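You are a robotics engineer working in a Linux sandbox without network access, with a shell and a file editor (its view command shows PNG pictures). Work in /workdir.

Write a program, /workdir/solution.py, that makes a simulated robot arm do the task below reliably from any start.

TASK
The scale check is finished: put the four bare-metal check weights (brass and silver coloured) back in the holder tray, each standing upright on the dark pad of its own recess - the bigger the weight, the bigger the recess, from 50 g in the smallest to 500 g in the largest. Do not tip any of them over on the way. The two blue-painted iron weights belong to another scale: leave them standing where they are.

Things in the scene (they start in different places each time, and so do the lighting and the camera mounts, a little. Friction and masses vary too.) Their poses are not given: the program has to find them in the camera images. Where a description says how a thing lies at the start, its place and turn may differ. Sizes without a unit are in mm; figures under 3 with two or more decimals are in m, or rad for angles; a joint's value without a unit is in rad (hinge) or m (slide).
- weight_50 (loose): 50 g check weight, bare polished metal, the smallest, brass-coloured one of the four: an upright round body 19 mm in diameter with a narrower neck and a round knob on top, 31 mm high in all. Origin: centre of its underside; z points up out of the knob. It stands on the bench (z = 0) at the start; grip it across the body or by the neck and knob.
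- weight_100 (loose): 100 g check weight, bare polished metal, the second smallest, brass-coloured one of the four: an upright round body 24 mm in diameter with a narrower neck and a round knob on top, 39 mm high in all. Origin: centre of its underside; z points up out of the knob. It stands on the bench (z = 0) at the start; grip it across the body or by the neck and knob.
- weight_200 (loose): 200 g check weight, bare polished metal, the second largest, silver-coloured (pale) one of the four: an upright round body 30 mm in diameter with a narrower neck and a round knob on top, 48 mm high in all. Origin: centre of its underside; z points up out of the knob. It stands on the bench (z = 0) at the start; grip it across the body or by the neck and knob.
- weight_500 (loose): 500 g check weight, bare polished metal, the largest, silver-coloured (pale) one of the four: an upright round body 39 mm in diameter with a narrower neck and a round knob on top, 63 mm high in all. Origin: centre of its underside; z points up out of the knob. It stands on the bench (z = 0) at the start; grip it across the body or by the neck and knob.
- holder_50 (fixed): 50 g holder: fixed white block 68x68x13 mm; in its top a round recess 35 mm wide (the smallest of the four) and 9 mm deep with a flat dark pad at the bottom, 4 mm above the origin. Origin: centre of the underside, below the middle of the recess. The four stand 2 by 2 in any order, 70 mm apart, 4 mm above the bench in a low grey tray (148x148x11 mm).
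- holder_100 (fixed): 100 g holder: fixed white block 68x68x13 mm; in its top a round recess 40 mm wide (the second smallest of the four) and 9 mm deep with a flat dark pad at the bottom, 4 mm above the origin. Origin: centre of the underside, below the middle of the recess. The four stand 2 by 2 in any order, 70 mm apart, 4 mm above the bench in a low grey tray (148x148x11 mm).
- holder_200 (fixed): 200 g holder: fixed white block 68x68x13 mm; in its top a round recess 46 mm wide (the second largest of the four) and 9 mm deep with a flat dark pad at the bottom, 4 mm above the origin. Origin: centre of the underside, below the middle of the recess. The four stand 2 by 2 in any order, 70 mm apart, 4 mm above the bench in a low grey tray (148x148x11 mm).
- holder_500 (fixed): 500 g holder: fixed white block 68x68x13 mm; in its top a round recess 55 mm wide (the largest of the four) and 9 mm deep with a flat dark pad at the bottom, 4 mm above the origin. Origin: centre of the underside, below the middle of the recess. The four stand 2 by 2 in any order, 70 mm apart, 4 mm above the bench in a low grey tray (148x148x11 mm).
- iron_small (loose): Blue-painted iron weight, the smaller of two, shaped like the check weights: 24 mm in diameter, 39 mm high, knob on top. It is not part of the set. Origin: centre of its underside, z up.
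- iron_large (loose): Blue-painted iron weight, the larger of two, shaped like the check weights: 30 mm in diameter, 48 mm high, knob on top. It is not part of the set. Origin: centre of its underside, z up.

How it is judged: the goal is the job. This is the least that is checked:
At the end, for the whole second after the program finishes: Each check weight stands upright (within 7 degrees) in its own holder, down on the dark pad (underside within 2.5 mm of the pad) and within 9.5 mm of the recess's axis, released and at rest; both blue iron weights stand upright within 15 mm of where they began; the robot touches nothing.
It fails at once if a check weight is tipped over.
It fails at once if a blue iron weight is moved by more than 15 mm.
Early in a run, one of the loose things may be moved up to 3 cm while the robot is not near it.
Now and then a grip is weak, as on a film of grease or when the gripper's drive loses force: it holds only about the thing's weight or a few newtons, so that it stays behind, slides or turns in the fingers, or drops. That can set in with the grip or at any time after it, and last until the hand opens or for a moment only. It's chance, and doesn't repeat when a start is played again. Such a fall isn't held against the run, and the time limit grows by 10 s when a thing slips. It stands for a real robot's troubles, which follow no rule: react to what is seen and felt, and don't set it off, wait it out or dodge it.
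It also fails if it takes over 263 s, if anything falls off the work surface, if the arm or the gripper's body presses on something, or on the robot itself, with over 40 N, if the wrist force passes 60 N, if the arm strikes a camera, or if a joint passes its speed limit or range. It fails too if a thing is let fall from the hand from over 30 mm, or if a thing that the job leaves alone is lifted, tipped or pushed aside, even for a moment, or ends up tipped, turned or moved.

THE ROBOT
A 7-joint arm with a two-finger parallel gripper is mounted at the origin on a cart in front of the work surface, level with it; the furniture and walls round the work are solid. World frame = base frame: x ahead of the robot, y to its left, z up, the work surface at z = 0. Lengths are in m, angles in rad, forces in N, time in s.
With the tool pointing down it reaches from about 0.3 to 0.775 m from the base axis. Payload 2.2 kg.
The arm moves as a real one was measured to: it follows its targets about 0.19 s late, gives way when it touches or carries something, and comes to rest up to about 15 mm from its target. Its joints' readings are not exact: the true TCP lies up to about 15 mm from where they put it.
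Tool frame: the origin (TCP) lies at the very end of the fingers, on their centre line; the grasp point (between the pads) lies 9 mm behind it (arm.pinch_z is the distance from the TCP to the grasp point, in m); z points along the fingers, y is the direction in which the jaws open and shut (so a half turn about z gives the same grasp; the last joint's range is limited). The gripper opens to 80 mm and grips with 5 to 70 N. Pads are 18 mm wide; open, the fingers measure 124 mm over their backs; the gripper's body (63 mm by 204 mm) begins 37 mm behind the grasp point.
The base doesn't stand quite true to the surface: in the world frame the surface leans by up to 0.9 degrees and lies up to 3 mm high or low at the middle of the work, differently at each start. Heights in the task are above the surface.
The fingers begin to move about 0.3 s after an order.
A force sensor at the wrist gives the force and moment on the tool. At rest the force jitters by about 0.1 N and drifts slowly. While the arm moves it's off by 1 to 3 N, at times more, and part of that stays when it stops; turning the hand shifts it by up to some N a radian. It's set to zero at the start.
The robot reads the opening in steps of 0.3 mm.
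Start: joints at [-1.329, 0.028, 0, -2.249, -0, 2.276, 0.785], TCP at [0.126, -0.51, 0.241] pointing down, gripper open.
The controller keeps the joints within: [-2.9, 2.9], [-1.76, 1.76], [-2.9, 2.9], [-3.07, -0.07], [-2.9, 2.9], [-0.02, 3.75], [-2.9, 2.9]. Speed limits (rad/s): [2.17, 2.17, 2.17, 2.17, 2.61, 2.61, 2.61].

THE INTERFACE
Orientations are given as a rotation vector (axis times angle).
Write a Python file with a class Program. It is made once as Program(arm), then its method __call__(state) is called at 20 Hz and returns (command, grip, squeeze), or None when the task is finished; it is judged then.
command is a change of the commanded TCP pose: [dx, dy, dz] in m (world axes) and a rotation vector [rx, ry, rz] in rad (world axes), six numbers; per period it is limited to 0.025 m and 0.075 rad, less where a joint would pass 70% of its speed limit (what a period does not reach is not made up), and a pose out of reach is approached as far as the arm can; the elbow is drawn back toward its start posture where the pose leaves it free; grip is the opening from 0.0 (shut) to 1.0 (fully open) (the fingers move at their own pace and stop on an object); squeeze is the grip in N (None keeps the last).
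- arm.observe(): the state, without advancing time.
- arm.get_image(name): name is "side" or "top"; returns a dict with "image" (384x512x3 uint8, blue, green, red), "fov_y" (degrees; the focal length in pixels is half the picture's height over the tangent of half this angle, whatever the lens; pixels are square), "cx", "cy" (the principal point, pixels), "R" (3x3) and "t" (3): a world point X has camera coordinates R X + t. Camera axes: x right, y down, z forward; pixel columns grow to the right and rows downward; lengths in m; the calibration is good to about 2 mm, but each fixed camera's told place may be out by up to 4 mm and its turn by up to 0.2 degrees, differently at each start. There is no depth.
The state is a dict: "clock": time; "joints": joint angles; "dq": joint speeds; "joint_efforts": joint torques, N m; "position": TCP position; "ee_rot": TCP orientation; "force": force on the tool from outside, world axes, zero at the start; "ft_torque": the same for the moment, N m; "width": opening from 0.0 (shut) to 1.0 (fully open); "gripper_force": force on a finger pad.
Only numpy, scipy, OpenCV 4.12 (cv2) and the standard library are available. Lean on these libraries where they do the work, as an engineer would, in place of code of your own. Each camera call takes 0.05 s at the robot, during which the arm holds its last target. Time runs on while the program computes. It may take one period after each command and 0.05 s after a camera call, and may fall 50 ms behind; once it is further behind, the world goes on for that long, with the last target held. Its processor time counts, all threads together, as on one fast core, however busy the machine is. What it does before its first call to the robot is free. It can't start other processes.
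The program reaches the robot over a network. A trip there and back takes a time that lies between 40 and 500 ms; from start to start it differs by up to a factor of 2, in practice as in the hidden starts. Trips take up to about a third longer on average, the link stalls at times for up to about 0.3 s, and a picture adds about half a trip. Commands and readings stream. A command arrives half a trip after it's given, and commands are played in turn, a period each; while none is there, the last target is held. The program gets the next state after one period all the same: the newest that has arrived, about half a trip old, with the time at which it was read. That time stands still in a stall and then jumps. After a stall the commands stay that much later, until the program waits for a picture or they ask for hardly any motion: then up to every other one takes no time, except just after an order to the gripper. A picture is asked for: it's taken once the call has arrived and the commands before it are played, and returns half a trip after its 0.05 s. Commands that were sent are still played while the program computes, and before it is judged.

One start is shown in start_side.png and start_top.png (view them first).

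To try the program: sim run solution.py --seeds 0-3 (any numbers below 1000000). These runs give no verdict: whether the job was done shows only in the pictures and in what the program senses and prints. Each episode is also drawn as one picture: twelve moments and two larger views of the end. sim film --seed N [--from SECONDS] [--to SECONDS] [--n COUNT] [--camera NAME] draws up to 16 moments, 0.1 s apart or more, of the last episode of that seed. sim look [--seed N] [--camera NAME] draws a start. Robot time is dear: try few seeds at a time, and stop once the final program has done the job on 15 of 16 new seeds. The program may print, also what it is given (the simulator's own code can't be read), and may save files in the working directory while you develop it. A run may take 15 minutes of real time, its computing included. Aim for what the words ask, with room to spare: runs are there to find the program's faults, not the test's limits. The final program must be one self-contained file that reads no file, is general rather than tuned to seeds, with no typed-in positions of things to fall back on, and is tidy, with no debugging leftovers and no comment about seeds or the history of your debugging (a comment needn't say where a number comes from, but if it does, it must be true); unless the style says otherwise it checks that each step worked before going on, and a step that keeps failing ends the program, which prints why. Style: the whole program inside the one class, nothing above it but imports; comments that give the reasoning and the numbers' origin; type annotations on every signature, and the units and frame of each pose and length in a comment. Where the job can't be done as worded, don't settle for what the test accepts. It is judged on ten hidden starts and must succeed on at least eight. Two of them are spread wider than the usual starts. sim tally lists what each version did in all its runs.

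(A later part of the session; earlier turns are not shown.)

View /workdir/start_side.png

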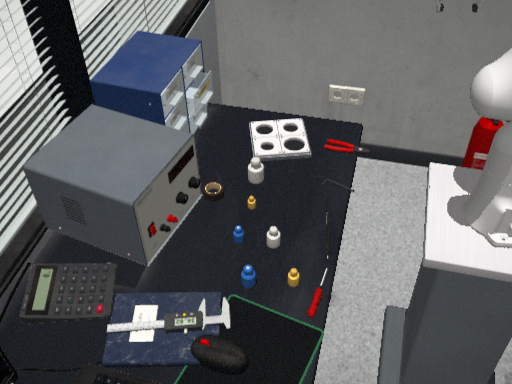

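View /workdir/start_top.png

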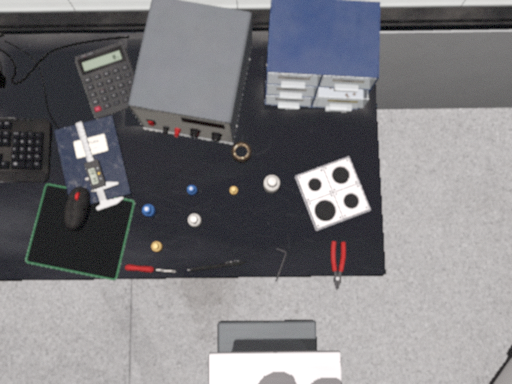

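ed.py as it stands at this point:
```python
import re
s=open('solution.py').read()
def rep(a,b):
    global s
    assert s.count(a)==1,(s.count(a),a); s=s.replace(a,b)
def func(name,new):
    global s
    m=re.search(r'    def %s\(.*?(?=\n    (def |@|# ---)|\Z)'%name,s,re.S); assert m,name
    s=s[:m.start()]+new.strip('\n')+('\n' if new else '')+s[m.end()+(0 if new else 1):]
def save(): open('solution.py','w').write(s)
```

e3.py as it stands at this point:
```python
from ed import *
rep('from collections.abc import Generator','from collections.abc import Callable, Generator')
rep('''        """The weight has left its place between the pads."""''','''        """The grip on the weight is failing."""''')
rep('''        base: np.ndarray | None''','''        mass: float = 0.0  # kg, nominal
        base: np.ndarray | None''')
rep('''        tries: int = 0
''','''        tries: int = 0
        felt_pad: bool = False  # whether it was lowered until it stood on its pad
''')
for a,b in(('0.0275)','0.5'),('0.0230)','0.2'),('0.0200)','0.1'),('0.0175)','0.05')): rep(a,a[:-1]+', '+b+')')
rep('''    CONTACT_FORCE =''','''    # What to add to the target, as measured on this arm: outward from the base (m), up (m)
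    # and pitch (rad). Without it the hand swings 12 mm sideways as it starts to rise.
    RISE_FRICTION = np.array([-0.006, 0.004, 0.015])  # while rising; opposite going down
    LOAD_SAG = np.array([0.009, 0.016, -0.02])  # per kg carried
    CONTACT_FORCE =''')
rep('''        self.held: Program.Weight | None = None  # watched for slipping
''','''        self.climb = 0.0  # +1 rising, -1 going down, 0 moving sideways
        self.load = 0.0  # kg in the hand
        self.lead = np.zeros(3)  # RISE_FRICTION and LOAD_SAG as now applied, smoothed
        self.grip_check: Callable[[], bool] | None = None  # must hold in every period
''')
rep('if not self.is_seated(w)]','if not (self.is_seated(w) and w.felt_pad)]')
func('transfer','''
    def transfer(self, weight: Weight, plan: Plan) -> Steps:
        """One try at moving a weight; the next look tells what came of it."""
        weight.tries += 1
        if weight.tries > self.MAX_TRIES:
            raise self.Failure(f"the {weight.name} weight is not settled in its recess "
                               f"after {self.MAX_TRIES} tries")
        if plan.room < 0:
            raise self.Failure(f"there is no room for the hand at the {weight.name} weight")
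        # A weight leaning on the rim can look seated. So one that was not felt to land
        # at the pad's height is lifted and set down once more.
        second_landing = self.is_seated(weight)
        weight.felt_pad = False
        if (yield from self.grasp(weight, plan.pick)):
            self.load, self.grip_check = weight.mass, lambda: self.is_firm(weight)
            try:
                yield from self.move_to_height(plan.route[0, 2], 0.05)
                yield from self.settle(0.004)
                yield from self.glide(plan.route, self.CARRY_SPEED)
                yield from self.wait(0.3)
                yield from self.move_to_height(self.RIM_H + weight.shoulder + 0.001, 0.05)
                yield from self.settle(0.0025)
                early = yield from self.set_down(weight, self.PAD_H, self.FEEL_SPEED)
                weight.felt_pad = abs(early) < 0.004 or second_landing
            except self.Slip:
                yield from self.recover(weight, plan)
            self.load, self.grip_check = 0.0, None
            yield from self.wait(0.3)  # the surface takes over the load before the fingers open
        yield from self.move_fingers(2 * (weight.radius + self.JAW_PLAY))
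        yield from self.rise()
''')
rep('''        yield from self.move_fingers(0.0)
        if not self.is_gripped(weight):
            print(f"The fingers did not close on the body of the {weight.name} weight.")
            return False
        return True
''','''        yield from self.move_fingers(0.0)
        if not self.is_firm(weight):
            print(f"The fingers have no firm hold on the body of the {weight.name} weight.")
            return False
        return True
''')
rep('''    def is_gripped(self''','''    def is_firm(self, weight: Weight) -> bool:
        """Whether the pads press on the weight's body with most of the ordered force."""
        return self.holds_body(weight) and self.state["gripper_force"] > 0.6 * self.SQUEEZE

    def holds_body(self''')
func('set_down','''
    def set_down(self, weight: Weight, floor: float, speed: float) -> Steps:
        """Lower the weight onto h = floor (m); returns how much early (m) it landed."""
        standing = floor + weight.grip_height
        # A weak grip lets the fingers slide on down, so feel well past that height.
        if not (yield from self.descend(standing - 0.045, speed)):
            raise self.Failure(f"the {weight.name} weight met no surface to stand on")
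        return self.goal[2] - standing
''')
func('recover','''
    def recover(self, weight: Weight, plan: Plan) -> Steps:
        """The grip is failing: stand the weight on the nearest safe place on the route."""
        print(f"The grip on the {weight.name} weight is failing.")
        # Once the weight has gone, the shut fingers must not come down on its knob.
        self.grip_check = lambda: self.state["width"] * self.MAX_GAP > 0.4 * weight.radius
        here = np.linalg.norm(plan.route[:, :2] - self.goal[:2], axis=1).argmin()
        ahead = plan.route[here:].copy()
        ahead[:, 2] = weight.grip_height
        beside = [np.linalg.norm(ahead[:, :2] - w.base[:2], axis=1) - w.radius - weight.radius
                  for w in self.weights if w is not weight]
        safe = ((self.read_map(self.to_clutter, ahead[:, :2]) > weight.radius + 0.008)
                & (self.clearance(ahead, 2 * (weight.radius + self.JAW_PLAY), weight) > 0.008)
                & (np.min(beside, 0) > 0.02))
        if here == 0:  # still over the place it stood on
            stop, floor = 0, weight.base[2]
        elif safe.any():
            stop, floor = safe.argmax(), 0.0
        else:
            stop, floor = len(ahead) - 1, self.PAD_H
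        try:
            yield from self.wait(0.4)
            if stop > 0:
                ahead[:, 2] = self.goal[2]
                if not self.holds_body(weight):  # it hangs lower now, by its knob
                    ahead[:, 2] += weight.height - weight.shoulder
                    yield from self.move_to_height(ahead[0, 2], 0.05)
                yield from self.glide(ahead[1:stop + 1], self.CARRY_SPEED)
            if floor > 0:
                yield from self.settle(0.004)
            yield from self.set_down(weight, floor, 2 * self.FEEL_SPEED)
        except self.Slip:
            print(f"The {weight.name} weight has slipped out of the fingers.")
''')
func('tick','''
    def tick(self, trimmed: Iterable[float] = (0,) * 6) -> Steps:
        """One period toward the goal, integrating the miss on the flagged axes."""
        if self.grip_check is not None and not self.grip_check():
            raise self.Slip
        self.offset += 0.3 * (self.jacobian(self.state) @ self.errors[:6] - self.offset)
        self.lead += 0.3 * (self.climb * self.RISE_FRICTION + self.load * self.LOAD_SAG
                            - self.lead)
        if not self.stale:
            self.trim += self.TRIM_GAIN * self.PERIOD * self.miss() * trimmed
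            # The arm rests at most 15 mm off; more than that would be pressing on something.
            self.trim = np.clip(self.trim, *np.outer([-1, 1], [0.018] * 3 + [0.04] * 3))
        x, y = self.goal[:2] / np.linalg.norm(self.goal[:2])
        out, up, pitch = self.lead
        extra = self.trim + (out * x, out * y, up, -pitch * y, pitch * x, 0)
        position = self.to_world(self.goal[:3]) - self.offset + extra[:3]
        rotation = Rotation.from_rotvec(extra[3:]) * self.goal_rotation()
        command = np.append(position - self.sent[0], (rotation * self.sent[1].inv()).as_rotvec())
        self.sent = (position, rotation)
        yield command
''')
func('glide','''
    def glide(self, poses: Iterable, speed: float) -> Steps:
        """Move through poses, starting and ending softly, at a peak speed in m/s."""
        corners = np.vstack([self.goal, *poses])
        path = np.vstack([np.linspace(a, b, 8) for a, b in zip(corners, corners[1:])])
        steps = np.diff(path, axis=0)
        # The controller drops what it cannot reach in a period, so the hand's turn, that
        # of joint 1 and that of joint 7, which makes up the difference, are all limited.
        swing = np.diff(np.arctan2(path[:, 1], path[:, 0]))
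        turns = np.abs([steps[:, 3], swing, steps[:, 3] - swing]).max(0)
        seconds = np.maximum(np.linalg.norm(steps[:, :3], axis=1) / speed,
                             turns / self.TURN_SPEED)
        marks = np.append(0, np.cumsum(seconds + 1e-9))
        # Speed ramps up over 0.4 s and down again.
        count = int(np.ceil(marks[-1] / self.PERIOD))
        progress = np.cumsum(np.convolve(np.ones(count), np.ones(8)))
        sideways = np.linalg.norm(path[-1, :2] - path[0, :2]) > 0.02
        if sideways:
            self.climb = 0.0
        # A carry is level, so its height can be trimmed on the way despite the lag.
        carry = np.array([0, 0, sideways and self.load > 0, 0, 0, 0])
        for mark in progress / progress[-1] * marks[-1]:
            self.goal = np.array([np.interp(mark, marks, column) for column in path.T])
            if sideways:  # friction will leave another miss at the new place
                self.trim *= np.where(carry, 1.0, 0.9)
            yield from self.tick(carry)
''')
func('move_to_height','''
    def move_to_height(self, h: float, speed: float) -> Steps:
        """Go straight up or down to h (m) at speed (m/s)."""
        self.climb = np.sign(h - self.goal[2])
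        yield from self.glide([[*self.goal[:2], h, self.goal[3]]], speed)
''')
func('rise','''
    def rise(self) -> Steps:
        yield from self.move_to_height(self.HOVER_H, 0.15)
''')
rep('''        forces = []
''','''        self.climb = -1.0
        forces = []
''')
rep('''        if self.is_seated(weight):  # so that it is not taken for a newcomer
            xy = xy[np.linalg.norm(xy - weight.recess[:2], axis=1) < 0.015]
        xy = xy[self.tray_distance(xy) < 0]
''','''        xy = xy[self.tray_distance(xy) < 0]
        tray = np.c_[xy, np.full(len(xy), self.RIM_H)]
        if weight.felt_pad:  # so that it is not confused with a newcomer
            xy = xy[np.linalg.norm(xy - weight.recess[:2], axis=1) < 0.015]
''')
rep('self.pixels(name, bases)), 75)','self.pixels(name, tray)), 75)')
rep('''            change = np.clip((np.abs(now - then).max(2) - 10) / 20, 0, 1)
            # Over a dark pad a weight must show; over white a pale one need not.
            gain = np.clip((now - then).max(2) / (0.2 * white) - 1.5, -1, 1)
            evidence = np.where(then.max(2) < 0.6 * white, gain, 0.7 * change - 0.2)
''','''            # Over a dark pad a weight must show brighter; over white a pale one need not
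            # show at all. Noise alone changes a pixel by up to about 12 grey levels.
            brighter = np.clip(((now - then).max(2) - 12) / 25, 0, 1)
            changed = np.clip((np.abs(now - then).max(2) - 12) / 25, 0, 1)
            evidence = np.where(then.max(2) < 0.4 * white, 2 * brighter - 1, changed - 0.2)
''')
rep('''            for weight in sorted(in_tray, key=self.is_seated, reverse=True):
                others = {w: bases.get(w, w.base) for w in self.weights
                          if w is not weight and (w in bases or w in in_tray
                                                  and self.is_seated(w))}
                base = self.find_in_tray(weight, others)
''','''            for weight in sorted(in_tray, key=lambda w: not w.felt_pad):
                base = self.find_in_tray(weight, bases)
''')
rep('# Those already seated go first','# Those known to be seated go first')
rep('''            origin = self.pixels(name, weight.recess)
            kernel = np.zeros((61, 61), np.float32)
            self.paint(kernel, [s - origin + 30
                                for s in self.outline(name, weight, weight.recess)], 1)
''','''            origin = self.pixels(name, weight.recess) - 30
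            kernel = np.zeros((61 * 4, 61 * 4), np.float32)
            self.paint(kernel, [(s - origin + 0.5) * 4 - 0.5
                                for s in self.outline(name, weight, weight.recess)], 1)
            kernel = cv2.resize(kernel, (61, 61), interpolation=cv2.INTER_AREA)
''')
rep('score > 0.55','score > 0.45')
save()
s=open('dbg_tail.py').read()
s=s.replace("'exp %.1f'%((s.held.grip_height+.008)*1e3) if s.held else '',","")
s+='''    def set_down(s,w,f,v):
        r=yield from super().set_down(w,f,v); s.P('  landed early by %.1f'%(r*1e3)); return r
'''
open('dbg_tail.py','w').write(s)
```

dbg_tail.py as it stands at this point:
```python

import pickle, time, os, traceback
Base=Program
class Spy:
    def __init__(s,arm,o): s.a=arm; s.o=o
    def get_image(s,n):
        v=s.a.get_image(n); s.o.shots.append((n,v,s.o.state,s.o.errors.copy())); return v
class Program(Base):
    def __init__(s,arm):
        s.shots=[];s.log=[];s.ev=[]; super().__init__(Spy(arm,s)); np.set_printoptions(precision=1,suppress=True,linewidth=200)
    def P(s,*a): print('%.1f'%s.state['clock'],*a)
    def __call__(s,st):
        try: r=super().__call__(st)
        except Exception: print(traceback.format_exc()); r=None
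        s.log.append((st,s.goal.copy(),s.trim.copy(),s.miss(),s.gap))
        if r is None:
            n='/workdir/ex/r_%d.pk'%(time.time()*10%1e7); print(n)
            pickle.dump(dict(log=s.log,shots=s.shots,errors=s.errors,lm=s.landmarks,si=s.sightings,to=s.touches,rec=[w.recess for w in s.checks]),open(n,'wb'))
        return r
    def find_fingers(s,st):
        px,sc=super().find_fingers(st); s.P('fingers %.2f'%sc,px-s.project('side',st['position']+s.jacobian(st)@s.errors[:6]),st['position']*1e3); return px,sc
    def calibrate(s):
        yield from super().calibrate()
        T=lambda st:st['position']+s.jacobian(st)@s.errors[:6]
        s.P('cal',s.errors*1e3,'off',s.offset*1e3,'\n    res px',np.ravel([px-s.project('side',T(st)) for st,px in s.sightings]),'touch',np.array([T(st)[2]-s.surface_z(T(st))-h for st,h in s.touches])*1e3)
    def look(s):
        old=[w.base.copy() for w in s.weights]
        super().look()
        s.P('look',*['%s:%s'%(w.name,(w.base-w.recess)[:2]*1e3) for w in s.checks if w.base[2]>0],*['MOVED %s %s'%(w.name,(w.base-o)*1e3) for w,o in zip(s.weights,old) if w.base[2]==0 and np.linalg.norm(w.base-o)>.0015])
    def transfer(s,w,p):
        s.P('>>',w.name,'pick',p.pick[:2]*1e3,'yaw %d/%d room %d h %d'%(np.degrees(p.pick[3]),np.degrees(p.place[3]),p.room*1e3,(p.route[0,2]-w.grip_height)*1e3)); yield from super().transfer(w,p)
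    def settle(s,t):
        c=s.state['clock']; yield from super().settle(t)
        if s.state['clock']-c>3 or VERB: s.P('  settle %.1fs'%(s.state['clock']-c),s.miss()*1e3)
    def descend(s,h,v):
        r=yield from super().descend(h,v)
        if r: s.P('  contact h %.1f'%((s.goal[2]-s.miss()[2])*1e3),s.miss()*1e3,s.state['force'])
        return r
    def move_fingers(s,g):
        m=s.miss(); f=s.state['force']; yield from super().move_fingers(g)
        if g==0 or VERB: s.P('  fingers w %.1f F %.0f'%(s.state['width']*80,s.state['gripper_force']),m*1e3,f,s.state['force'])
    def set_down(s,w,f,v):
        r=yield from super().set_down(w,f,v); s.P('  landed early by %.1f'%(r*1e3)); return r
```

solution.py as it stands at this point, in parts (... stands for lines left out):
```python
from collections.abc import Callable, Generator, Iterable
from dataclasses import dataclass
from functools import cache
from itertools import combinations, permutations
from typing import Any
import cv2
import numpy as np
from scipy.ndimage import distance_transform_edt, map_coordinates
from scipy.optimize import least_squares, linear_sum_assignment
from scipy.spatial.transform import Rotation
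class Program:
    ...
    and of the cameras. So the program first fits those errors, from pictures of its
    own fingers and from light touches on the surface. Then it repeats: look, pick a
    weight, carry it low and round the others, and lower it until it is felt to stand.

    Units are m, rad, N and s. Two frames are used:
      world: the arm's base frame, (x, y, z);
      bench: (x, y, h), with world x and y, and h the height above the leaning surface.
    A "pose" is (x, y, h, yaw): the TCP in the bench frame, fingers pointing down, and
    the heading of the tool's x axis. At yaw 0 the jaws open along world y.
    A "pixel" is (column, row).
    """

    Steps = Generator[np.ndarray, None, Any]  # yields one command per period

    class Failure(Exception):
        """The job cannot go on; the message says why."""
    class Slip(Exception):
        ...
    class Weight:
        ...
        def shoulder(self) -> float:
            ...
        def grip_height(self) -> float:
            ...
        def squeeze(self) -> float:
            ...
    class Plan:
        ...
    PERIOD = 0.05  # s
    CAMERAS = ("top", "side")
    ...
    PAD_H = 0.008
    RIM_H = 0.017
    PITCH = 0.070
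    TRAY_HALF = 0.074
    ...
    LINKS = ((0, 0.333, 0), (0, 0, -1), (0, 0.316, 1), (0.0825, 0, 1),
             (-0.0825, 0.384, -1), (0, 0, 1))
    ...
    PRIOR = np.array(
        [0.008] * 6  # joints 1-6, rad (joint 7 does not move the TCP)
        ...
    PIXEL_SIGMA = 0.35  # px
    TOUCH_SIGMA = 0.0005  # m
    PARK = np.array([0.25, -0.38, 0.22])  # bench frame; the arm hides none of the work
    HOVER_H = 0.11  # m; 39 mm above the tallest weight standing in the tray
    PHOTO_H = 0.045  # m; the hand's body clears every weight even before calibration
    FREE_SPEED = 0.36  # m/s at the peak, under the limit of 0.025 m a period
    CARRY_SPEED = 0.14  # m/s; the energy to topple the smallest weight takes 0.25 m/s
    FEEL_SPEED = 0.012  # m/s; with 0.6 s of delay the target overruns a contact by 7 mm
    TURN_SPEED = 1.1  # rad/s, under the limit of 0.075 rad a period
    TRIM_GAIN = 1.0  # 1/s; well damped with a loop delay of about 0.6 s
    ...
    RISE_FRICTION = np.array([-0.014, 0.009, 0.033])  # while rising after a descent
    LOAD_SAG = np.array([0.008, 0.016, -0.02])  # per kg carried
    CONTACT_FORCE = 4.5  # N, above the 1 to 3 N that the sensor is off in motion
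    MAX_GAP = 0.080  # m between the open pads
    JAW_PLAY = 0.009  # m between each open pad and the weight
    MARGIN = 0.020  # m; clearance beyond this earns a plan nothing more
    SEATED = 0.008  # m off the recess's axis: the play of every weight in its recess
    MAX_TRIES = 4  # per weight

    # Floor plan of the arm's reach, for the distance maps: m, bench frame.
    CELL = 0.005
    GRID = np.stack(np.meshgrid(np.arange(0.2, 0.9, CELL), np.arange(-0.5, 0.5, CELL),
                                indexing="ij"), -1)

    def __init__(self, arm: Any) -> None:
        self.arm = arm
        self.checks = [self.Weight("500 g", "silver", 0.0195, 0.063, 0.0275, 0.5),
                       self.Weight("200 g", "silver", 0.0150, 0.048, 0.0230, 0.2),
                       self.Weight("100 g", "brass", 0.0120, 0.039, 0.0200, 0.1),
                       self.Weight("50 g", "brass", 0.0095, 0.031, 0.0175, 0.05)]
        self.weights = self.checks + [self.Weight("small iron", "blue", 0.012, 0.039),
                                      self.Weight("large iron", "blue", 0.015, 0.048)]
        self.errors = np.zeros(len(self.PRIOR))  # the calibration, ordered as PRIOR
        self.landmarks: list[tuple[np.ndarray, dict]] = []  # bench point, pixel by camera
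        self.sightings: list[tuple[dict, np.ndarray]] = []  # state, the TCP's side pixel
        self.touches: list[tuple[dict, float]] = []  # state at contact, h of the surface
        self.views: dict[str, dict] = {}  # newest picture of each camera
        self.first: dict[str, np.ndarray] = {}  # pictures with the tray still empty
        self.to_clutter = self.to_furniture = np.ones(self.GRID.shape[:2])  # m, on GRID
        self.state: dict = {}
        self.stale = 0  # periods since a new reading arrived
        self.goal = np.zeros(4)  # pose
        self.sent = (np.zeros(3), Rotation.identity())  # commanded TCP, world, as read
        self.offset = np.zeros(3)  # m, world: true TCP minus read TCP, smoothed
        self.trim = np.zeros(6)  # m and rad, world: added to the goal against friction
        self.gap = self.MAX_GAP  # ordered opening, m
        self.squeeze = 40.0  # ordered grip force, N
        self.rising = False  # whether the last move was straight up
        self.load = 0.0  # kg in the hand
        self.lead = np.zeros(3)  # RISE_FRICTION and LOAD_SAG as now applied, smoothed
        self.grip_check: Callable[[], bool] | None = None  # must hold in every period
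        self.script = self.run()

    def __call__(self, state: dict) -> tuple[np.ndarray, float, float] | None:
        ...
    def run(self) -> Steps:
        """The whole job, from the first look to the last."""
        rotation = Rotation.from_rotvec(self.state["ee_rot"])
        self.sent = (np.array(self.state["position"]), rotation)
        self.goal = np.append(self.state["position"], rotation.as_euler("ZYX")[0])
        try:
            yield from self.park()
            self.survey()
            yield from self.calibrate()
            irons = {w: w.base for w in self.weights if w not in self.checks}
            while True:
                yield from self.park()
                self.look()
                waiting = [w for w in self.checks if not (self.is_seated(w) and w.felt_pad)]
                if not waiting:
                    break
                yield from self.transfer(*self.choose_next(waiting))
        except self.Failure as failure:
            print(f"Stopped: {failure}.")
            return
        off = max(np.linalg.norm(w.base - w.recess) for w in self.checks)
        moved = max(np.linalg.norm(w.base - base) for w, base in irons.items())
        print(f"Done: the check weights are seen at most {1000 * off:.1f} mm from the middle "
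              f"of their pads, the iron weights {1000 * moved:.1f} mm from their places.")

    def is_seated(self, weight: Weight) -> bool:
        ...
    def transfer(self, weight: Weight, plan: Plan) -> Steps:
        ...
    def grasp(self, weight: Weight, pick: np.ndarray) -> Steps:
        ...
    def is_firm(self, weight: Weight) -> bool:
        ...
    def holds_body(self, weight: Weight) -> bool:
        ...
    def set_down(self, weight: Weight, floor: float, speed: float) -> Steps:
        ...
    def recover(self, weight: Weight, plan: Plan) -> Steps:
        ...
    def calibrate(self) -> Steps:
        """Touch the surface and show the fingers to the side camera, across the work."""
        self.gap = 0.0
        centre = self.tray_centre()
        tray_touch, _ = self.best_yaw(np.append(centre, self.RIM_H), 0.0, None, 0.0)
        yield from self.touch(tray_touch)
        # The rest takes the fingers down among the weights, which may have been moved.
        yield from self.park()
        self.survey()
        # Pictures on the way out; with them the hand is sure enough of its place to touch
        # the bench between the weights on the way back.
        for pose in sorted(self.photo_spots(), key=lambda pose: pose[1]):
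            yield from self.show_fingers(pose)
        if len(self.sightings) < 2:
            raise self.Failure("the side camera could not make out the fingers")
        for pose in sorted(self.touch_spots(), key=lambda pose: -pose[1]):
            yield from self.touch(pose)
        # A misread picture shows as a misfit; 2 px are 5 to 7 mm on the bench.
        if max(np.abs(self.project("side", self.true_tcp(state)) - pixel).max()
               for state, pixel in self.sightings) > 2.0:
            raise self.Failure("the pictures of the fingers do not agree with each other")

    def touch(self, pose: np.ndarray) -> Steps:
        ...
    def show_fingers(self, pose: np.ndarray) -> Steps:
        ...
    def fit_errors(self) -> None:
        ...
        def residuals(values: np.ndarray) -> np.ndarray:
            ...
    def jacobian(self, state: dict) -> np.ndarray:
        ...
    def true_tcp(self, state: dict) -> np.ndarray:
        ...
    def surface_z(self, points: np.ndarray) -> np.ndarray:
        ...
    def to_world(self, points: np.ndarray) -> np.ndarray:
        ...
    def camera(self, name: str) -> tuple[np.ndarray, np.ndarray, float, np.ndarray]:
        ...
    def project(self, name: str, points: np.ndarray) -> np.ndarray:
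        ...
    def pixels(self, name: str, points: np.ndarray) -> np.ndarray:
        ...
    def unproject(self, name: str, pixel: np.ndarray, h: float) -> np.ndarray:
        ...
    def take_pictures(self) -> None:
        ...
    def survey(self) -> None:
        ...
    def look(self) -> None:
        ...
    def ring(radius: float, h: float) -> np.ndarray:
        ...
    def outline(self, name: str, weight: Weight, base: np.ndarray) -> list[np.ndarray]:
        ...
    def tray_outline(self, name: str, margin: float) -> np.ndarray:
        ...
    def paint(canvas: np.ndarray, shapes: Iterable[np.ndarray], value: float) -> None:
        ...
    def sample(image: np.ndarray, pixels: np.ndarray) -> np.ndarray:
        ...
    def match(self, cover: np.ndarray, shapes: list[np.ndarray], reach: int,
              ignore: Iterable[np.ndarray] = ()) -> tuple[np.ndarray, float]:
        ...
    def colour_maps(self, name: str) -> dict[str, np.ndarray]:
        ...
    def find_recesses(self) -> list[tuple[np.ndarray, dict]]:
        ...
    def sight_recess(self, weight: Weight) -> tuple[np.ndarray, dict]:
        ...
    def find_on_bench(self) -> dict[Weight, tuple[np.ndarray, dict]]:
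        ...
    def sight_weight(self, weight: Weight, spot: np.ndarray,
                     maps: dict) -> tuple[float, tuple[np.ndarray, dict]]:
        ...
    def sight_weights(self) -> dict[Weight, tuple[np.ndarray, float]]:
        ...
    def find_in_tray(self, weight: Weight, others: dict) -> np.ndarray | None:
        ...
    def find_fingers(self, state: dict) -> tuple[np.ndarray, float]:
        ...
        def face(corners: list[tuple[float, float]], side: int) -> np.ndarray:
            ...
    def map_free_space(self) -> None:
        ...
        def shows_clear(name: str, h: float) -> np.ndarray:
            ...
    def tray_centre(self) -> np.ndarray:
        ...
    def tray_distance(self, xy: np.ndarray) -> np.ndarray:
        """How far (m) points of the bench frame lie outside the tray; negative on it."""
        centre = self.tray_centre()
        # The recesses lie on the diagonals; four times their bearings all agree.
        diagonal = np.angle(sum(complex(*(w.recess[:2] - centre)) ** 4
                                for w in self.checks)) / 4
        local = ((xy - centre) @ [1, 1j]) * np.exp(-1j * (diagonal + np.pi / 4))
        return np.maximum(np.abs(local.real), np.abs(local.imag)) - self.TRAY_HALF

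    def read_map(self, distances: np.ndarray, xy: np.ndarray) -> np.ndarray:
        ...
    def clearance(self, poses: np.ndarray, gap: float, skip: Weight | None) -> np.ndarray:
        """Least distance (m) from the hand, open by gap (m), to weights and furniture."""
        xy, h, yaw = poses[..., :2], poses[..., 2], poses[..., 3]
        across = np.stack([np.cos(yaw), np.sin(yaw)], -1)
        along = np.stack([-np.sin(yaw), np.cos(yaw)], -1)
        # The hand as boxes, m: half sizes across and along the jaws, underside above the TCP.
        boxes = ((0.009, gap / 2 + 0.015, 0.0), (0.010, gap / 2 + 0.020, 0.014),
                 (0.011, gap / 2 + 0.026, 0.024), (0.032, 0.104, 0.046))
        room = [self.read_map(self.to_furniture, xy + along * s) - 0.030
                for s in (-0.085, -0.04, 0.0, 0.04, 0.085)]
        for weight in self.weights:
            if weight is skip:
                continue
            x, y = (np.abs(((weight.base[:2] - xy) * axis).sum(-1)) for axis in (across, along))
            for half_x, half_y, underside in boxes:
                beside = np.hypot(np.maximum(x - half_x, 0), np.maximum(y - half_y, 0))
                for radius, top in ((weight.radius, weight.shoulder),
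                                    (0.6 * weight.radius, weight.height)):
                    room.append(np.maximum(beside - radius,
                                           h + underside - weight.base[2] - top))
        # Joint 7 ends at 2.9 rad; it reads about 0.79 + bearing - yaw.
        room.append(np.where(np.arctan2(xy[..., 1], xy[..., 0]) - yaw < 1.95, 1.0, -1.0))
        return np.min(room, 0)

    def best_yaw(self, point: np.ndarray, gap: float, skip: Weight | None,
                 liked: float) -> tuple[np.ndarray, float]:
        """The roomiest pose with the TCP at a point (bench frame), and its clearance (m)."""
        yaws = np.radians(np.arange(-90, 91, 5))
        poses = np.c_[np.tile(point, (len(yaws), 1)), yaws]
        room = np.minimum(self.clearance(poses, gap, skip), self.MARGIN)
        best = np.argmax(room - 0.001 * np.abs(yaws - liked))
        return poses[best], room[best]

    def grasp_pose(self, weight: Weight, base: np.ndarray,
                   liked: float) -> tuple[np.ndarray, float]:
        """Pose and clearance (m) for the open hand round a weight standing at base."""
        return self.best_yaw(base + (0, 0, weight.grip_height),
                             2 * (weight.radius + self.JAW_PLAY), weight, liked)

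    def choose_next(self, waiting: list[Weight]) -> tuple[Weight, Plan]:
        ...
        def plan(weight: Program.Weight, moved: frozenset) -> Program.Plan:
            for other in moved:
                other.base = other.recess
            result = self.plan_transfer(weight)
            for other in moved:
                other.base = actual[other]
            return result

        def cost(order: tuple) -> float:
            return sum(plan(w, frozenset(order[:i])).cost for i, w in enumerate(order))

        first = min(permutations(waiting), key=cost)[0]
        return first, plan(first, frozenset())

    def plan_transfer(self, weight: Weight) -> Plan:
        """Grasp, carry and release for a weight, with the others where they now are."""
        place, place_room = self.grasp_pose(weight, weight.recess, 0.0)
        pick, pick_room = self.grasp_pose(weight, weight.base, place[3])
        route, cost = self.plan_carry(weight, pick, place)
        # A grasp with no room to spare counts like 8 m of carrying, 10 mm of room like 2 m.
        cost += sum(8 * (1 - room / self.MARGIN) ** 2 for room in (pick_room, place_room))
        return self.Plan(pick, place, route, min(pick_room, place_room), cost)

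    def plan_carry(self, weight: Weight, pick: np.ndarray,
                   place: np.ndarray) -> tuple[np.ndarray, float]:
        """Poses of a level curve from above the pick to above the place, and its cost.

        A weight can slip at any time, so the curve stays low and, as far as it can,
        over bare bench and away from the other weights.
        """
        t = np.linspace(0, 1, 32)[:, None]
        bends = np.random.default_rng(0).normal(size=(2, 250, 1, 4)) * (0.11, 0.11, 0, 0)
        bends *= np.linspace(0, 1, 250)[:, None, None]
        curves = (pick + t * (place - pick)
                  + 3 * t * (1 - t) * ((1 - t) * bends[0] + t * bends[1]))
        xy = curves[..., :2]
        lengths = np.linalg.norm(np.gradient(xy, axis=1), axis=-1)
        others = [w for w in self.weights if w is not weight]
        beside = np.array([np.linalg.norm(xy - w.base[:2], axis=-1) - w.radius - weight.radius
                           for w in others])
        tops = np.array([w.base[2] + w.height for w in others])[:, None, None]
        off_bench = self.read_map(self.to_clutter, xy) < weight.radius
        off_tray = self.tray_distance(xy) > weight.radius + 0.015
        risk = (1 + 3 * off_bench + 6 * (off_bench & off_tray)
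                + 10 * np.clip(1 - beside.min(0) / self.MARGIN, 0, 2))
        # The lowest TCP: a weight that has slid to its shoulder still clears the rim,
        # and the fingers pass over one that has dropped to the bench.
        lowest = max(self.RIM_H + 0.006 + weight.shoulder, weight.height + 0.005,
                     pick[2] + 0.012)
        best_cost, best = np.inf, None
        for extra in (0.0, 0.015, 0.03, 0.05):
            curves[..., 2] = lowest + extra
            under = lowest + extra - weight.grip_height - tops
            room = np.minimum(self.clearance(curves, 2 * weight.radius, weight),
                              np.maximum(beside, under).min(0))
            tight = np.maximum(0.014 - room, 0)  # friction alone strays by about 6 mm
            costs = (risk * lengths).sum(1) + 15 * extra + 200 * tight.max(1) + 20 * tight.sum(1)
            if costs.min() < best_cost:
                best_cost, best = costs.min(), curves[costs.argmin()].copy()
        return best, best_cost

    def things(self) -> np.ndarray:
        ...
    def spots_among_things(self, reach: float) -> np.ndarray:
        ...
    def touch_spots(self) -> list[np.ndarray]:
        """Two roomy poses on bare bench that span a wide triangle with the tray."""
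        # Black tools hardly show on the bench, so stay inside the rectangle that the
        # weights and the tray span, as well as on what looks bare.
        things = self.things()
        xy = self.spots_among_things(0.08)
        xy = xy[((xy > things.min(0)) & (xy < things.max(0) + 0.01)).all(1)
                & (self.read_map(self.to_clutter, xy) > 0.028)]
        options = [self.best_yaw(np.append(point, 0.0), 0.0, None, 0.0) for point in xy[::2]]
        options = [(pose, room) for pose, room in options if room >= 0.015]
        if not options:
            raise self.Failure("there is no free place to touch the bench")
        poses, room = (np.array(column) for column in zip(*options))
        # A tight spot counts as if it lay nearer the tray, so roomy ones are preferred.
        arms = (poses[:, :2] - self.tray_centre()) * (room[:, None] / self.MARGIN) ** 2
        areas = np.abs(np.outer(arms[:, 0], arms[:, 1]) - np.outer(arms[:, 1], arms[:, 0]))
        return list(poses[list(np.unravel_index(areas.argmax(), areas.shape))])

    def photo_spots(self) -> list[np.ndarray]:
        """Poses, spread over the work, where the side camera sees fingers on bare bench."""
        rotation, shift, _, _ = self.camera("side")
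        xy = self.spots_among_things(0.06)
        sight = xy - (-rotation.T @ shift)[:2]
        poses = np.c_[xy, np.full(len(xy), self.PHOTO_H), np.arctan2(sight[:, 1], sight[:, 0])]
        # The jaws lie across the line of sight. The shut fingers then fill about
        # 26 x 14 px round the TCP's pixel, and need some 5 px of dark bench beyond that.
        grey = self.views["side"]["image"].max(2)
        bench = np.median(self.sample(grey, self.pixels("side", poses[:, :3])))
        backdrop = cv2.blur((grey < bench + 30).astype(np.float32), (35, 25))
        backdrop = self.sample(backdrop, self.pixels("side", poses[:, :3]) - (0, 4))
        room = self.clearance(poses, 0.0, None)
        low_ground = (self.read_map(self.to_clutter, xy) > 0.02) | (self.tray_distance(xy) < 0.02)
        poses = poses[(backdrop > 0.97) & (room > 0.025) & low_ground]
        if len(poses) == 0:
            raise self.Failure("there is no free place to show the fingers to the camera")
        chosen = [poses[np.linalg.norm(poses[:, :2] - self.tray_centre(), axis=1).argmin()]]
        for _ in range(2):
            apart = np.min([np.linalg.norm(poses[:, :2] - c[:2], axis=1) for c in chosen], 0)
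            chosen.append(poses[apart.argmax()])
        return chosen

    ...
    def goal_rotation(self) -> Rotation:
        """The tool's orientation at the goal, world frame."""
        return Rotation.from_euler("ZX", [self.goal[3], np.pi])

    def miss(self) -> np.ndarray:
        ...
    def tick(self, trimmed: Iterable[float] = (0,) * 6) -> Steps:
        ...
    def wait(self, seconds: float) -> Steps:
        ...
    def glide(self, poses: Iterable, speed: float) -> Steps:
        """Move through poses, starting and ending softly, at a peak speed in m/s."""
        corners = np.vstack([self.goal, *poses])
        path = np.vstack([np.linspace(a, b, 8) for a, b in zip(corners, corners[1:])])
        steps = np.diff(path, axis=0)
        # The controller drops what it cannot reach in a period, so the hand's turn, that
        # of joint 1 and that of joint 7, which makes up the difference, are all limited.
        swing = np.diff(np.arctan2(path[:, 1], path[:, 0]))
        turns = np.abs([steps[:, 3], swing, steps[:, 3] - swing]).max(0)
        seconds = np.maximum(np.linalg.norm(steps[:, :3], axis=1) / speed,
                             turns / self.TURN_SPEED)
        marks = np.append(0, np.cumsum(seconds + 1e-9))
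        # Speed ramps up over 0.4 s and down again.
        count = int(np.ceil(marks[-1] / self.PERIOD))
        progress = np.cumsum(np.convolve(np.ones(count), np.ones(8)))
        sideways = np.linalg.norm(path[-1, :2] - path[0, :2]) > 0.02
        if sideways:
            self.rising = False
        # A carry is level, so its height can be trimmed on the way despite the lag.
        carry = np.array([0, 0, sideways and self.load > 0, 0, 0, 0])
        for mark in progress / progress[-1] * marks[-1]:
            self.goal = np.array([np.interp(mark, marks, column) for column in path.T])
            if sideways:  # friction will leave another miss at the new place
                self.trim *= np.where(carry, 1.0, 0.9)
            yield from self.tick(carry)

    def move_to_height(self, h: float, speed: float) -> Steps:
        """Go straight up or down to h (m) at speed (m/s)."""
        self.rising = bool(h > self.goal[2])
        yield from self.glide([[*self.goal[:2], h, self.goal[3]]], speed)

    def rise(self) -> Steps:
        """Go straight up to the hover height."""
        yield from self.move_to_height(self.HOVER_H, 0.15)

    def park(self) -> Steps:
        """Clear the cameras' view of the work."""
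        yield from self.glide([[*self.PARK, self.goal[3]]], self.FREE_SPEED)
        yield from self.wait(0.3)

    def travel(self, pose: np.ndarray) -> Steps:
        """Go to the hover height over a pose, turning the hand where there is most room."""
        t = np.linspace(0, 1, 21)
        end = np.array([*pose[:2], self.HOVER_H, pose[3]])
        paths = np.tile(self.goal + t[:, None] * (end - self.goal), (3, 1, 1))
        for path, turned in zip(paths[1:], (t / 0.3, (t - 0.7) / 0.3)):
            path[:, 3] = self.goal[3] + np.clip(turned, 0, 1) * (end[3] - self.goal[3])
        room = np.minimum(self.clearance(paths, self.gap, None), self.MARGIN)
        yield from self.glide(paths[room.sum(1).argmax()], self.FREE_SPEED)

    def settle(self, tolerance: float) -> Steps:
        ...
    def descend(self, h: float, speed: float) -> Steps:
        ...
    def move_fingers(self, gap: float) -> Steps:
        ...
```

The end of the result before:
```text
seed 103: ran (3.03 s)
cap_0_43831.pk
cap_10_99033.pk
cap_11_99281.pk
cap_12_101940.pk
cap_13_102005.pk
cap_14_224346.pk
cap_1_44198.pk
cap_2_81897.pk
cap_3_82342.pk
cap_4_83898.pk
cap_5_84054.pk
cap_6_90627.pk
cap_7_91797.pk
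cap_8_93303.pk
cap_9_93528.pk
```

```bash
cd /workdir; cat > e11.py <<'E'
from ed import *
rep('''    A "pose" is (x, y, h, yaw): the TCP in the bench frame, fingers pointing down, and
    the heading of the tool's x axis. At yaw 0 the jaws open along world y.
''','''    A "pose" is (x, y, h, yaw, lean): the TCP in the bench frame, the heading of the
    tool's x axis, and the hand's turn from pointing straight down, about the jaws' axis.
    At yaw 0 the jaws open along world y, and a lean takes the hand's body toward -x.
''')
rep('np.zeros(4)  # pose','np.zeros(5)  # pose')
rep('np.append(self.state["position"], rotation.as_euler("ZYX")[0])','np.append(self.state["position"], (rotation.as_euler("ZYX")[0], 0.0))')
rep('''    MAX_TRIES = 4''','''    LEANS = (0.0, 0.15, 0.3, 0.45)  # rad; with more, a pad's corner would land on the rim
    MAX_TRIES = 4''')
rep('''        xy, h, yaw = poses[..., :2], poses[..., 2], poses[..., 3]
''','''        xy, h, yaw = poses[..., :2], poses[..., 2], poses[..., 3]
        sine, cosine = np.sin(poses[..., 4]), np.cos(poses[..., 4])
''')
rep('''        room = [self.read_map(self.to_furniture, xy + along * s) - 0.030
                for s in (-0.085, -0.04, 0.0, 0.04, 0.085)]
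''','''        # Against furniture: discs along the body's lower edge, and one for the wrist,
        # which is about 90 mm across and begins some 120 mm above the TCP.
        back = across * sine[..., None]
        room = [self.read_map(self.to_furniture, xy - 0.046 * back + s * along) - 0.030
                for s in (-0.085, -0.04, 0.0, 0.04, 0.085)]
        room.append(self.read_map(self.to_furniture, xy - 0.12 * back) - 0.040)
''')
rep('about 90 mm across','about 80 mm across')
rep('''            x, y = (np.abs(((weight.base[:2] - xy) * axis).sum(-1)) for axis in (across, along))
            for half_x, half_y, underside in boxes:
                beside = np.hypot(np.maximum(x - half_x, 0), np.maximum(y - half_y, 0))
''','''            x, y = (((weight.base[:2] - xy) * axis).sum(-1) for axis in (across, along))
            for half_x, half_y, underside in boxes:
                # A leaning box is replaced by an upright one round its lowest 20 mm.
                out_x = np.abs(x + (underside + 0.01) * sine) - half_x - 0.01 * sine
                beside = np.hypot(np.maximum(out_x, 0), np.maximum(np.abs(y) - half_y, 0))
                bottom = h + underside * cosine - half_x * sine - weight.base[2]
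''')
rep('''                    room.append(np.maximum(beside - radius,
                                           h + underside - weight.base[2] - top))''','''                    room.append(np.maximum(beside - radius, bottom - top))''')
rep('''        room.append(np.where(np.arctan2(xy[..., 1], xy[..., 0]) - yaw < 1.95, 1.0, -1.0))''','''        twist = np.arctan2(xy[..., 1], xy[..., 0]) - yaw
        room.append(np.where(twist + sine < 1.95, 1.0, -1.0))''')
rep('it reads about 0.79 + bearing - yaw.','it reads 0.79 + bearing - yaw, give or take the lean.')
func('best_yaw','''
    def best_yaw(self, point: np.ndarray, gap: float = 0.0, skip: Weight | None = None,
                 liked: float = 0.0, lean: float = 0.0) -> tuple[np.ndarray, float]:
        """The roomiest pose with the TCP at a point (m, bench frame), and its clearance (m).

        Among equally roomy yaws the one nearest to `liked` (rad) is taken.
        """
        yaws = np.radians(np.arange(-90, 91, 5))
        poses = np.c_[np.tile(point, (len(yaws), 1)), yaws, np.full(len(yaws), lean)]
        room = np.minimum(self.clearance(poses, gap, skip), self.MARGIN)
        best = np.argmax(room - 0.001 * np.abs(yaws - liked))
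        return poses[best], room[best]
''')
func('grasp_pose','')
func('plan_transfer','''
    def plan_transfer(self, weight: Weight) -> Plan:
        """Grasp, carry and release for a weight, with the others where they now are.

        Near furniture the hand leans away from it. The flat pads hold the round body
        just the same, and the weight stays upright as long as the lean is kept.
        """
        gap, up = 2 * (weight.radius + self.JAW_PLAY), (0, 0, weight.grip_height)
        options = []
        for lean in self.LEANS:
            place, place_room = self.best_yaw(weight.recess + up, gap, weight, 0.0, lean)
            pick, pick_room = self.best_yaw(weight.base + up, gap, weight, place[3], lean)
            # No room to spare counts like 8 m of carrying, 10 mm of room like 2 m, and
            # so does a lean of 0.3 rad.
            cost = 3 * lean + 12 * lean ** 2 + sum(8 * (1 - room / self.MARGIN) ** 2
                                                   for room in (pick_room, place_room))
            options.append((cost, pick, place, min(pick_room, place_room)))
        cost, pick, place, room = min(options, key=lambda option: option[0])
        route, carry_cost = self.plan_carry(weight, pick, place)
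        return self.Plan(pick, place, route, room, cost + carry_cost)
''')
rep('normal(size=(2, 250, 1, 4)) * (0.11, 0.11, 0, 0)','normal(size=(2, 250, 1, 5)) * (0.11, 0.11, 0, 0, 0)')
rep('''        centre = self.tray_centre()
        tray_touch, _ = self.best_yaw(np.append(centre, self.RIM_H), 0.0, None, 0.0)
''','''        tray_touch, _ = self.best_yaw(np.append(self.tray_centre(), self.RIM_H))
''')
rep('np.append(point, 0.0), 0.0, None, 0.0)','np.append(point, 0.0))')
rep('''np.full(len(xy), self.PHOTO_H), np.arctan2(sight[:, 1], sight[:, 0])]''','''np.full(len(xy), self.PHOTO_H),
                      np.arctan2(sight[:, 1], sight[:, 0]), np.zeros(len(xy))]''')
rep('Rotation.from_euler("ZX", [self.goal[3], np.pi])','Rotation.from_euler("ZYX", [self.goal[3], -self.goal[4], np.pi])')
rep('np.abs([steps[:, 3], swing, steps[:, 3] - swing]).max(0)','np.abs([steps[:, 3], swing, steps[:, 3] - swing]).max(0) + np.abs(steps[:, 4])')
rep('h, self.goal[3]]]','h, *self.goal[3:]]]')
rep('[[*self.PARK, self.goal[3]]]','[[*self.PARK, self.goal[3], 0.0]]')
rep('self.HOVER_H, pose[3]])','self.HOVER_H, *pose[3:]])')
rep('''    def park(self) -> Steps:
        """Clear the cameras' view of the work."""
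        yield from self.glide([[*self.PARK, self.goal[3], 0.0]], self.FREE_SPEED)''','''    def park(self) -> Steps:
        """Clear the cameras' view of the work; the lean fades on the way."""
        yield from self.glide([[*self.PARK, self.goal[3], 0.0]], self.FREE_SPEED)''')
save()
s=open('dbg_tail.py').read()
s=s.replace("'yaw %d/%d room","'lean %.2f'%p.pick[4],'yaw %d/%d room");open('dbg_tail.py','w').write(s)
s=open('lg.py').read().replace('57.3]','57.3,57.3]');open('lg.py','w').write(s)
E
python3 e11.py; awk 'length>100' solution.py; cat > pl.py <<'E'
import pickle,glob,numpy as np,cv2,time
from solution import Program
np.set_printoptions(precision=1,suppress=True,linewidth=200)
class A:
    def __init__(s,d): s.d=d
    def get_image(s,n): return s.d['im'][1][n]
for f in sorted(glob.glob('data/cap*')):
    p=Program(A(pickle.load(open(f,'rb'))));p.survey();p.touch_spots();p.photo_spots()
    if 'cap_14' in f:
        w=p.checks[3];print(w.base*1e3)
        for dx in(0,.01,.02): print(dx,[round(p.best_yaw(w.base+(dx,0,.013),.037,w,0,l)[1]*1e3) for l in p.LEANS])
        cv2.imwrite('Y.png',np.hstack([cv2.resize(p.views['top']['image'][90:190,150:280],None,fx=7,fy=7,interpolation=2),cv2.resize(p.views['side']['image'][140:240,130:260],None,fx=7,fy=7,interpolation=2)]))
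        pickle.dump(p.views,open('v14.pk','wb'))
    wait=list(p.checks);o=[];t=time.process_time()
    while wait:
        w,q=p.choose_next(wait);wait.remove(w)
        o.append('%s y%d/%d L%.2f r%d h%d c%d'%(w.name,np.degrees(q.pick[3]),np.degrees(q.place[3]),q.pick[4],q.room*1e3,(q.route[0,2]-w.grip_height)*1e3,p.clearance(q.route,2*w.radius,w).min()*1e3)); w.base=w.recess
    print(f[9:11],'%.1fs'%(time.process_time()-t),o)
E
python3 pl.py
```

View /workdir/Y.png

```text
0_ 1.7s ['100 g y5/0 L0.00 r20 h32 c19', '50 g y-75/0 L0.00 r19 h29 c19', '200 g y-5/-5 L0.00 r20 h35 c28', '500 g y-14/-14 L0.00 r20 h44 c14']
10 1.7s ['100 g y40/0 L0.00 r20 h32 c17', '50 g y0/0 L0.00 r18 h29 c16', '200 g y-14/-14 L0.15 r14 h35 c14', '500 g y20/20 L0.00 r20 h44 c18']
11 1.7s ['200 g y-40/0 L0.00 r16 h35 c22', '50 g y70/0 L0.00 r11 h29 c17', '500 g y10/10 L0.00 r20 h44 c33', '100 g y5/5 L0.00 r13 h32 c22']
12 1.7s ['50 g y0/0 L0.00 r20 h29 c15', '500 g y14/14 L0.00 r20 h44 c29', '200 g y-50/-14 L0.00 r20 h35 c28', '100 g y0/14 L0.00 r13 h32 c22']
13 2.0s ['100 g y14/0 L0.00 r20 h32 c20', '200 g y14/14 L0.00 r17 h35 c25', '50 g y20/-10 L0.00 r18 h29 c21', '500 g y14/20 L0.00 r20 h44 c25']
[639.6 204.4   0. ]
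0 [-20, -9, -2, -3]
0.01 [-29, -19, -12, -6]
0.02 [-43, -27, -21, -15]
14 1.6s ['200 g y14/0 L0.00 r20 h35 c51', '50 g y-10/-29 L0.30 r-2 h29 c-2', '500 g y-14/0 L0.00 r20 h44 c31', '100 g y-45/-45 L0.00 r18 h32 c19']
1_ 1.7s ['50 g y70/0 L0.00 r19 h29 c17', '100 g y45/0 L0.15 r13 h32 c13', '200 g y-5/0 L0.00 r20 h35 c40', '500 g y14/14 L0.00 r20 h44 c29']
2_ 1.6s ['50 g y59/0 L0.00 r20 h29 c40', '200 g y-5/0 L0.00 r16 h35 c14', '100 g y35/35 L0.00 r19 h32 c20', '500 g y-5/10 L0.00 r20 h44 c32']
3_ 1.9s ['50 g y14/0 L0.00 r20 h29 c36', '200 g y-10/-25 L0.00 r20 h35 c28', '100 g y-5/0 L0.00 r20 h32 c37', '500 g y0/-35 L0.00 r20 h44 c29']
4_ 1.7s ['500 g y0/0 L0.00 r20 h44 c32', '200 g y25/45 L0.00 r20 h35 c19', '50 g y-20/-20 L0.00 r18 h29 c21', '100 g y-14/5 L0.00 r19 h32 c22']
5_ 1.6s ['50 g y14/0 L0.00 r20 h29 c21', '500 g y25/25 L0.00 r20 h44 c29', '200 g y-75/0 L0.00 r20 h35 c28', '100 g y14/-75 L0.00 r18 h32 c19']
6_ 1.6s ['500 g y-5/0 L0.00 r20 h44 c33', '200 g y0/0 L0.00 r20 h35 c28', '50 g y55/80 L0.00 r18 h29 c17', '100 g y0/55 L0.00 r19 h32 c14']
7_ 1.6s ['200 g y-35/0 L0.00 r20 h35 c20', '50 g y-80/0 L0.00 r19 h29 c18', '100 g y-45/45 L0.00 r19 h32 c18', '500 g y20/20 L0.00 r20 h44 c31']
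8_ 1.7s ['500 g y0/0 L0.00 r20 h44 c37', '200 g y0/0 L0.00 r20 h35 c16', '50 g y-75/-75 L0.00 r19 h29 c19', '100 g y-50/-50 L0.00 r18 h32 c20']
9_ 1.8s ['100 g y0/0 L0.00 r20 h32 c52', '50 g y-20/0 L0.00 r20 h29 c23', '200 g y29/-14 L0.00 r20 h35 c31', '500 g y-20/-20 L0.00 r20 h44 c32']
```

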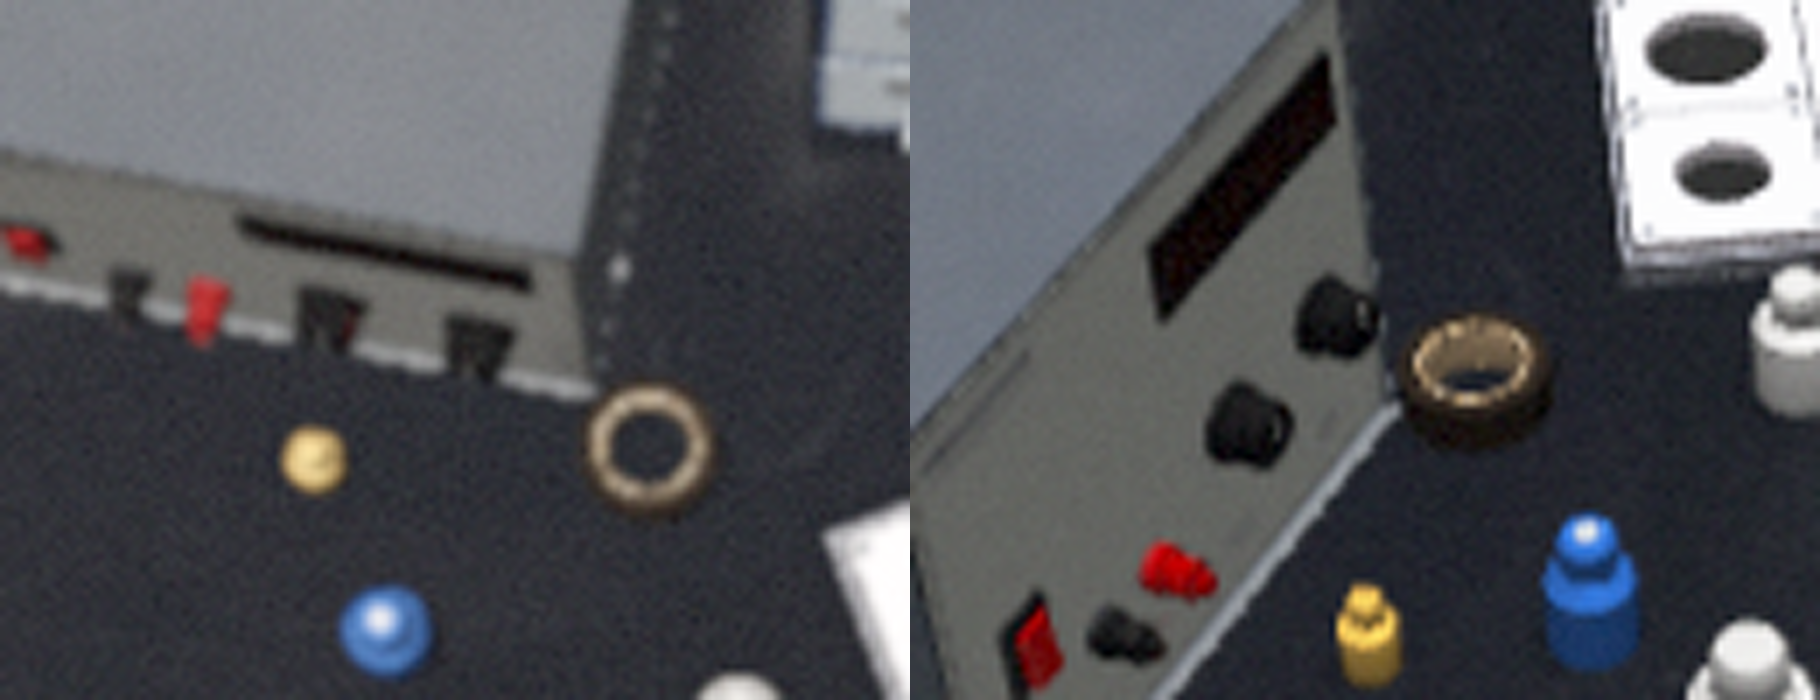

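```bash
cd /workdir; cat > tr.py <<'E'
import pickle,glob,numpy as np,cv2
from solution import Program
np.set_printoptions(precision=1,suppress=True,linewidth=200)
class A:
    def __init__(s,d): s.d=d
    def get_image(s,n): return s.d['im'][0][n]
def tri(p,a,b):
    hs=np.arange(0,.25,.001);X=[p.unproject('top',np.array(a),h) for h in hs];e=[np.linalg.norm(p.pixels('side',x)-b) for x in X];i=np.argmin(e)
    print(X[i]*1e3,'px err %.1f'%e[i],'map',p.read_map(p.to_furniture,X[i][None,:2])*1e3)
p=Program(A(pickle.load(open(glob.glob('data/cap_14*')[0],'rb'))));p.survey()
T=lambda u,v:(150+u/7-.5,90+v/7-.5);S=lambda u,v:(130+(u-910)/7-.5,140+v/7-.5)
tri(p,T(325,347),S(1277,428));tri(p,T(475,375),S(1365,318));tri(p,T(203,345),S(1212,583));tri(p,T(578,255),S(1335,-5))
p=Program(A(pickle.load(open(glob.glob('data/cap_1_*')[0],'rb'))));p.survey()
T=lambda u,v:(200+u/4-.5,v/4-.5);S=lambda u,v:(80+(u-800)/4-.5,20+v/4-.5)
tri(p,T(555,445),S(1288,368));tri(p,T(665,448),S(1332,322));tri(p,T(737,402),S(1330,230));tri(p,T(778,318),S(1293,108))
E
python3 tr.py
```

```text
[662.6 192.9  87. ] px err 1.2 map [-2.7]
[652.7 140.6  87. ] px err 1.2 map [-7.7]
[669.2 238.7  64. ] px err 1.2 map [-11.3]
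[668.7 101.2 183. ] px err 0.0 map [-7.]
[ 725.4 -129.8   98. ] px err 3.6 map [-10.4]
[ 726.  -197.4   91. ] px err 1.2 map [-11.]
[ 739.3 -229.3  141. ] px err 0.4 map [-10.7]
[ 759.6 -231.5  227. ] px err 0.8 map [-8.5]
```

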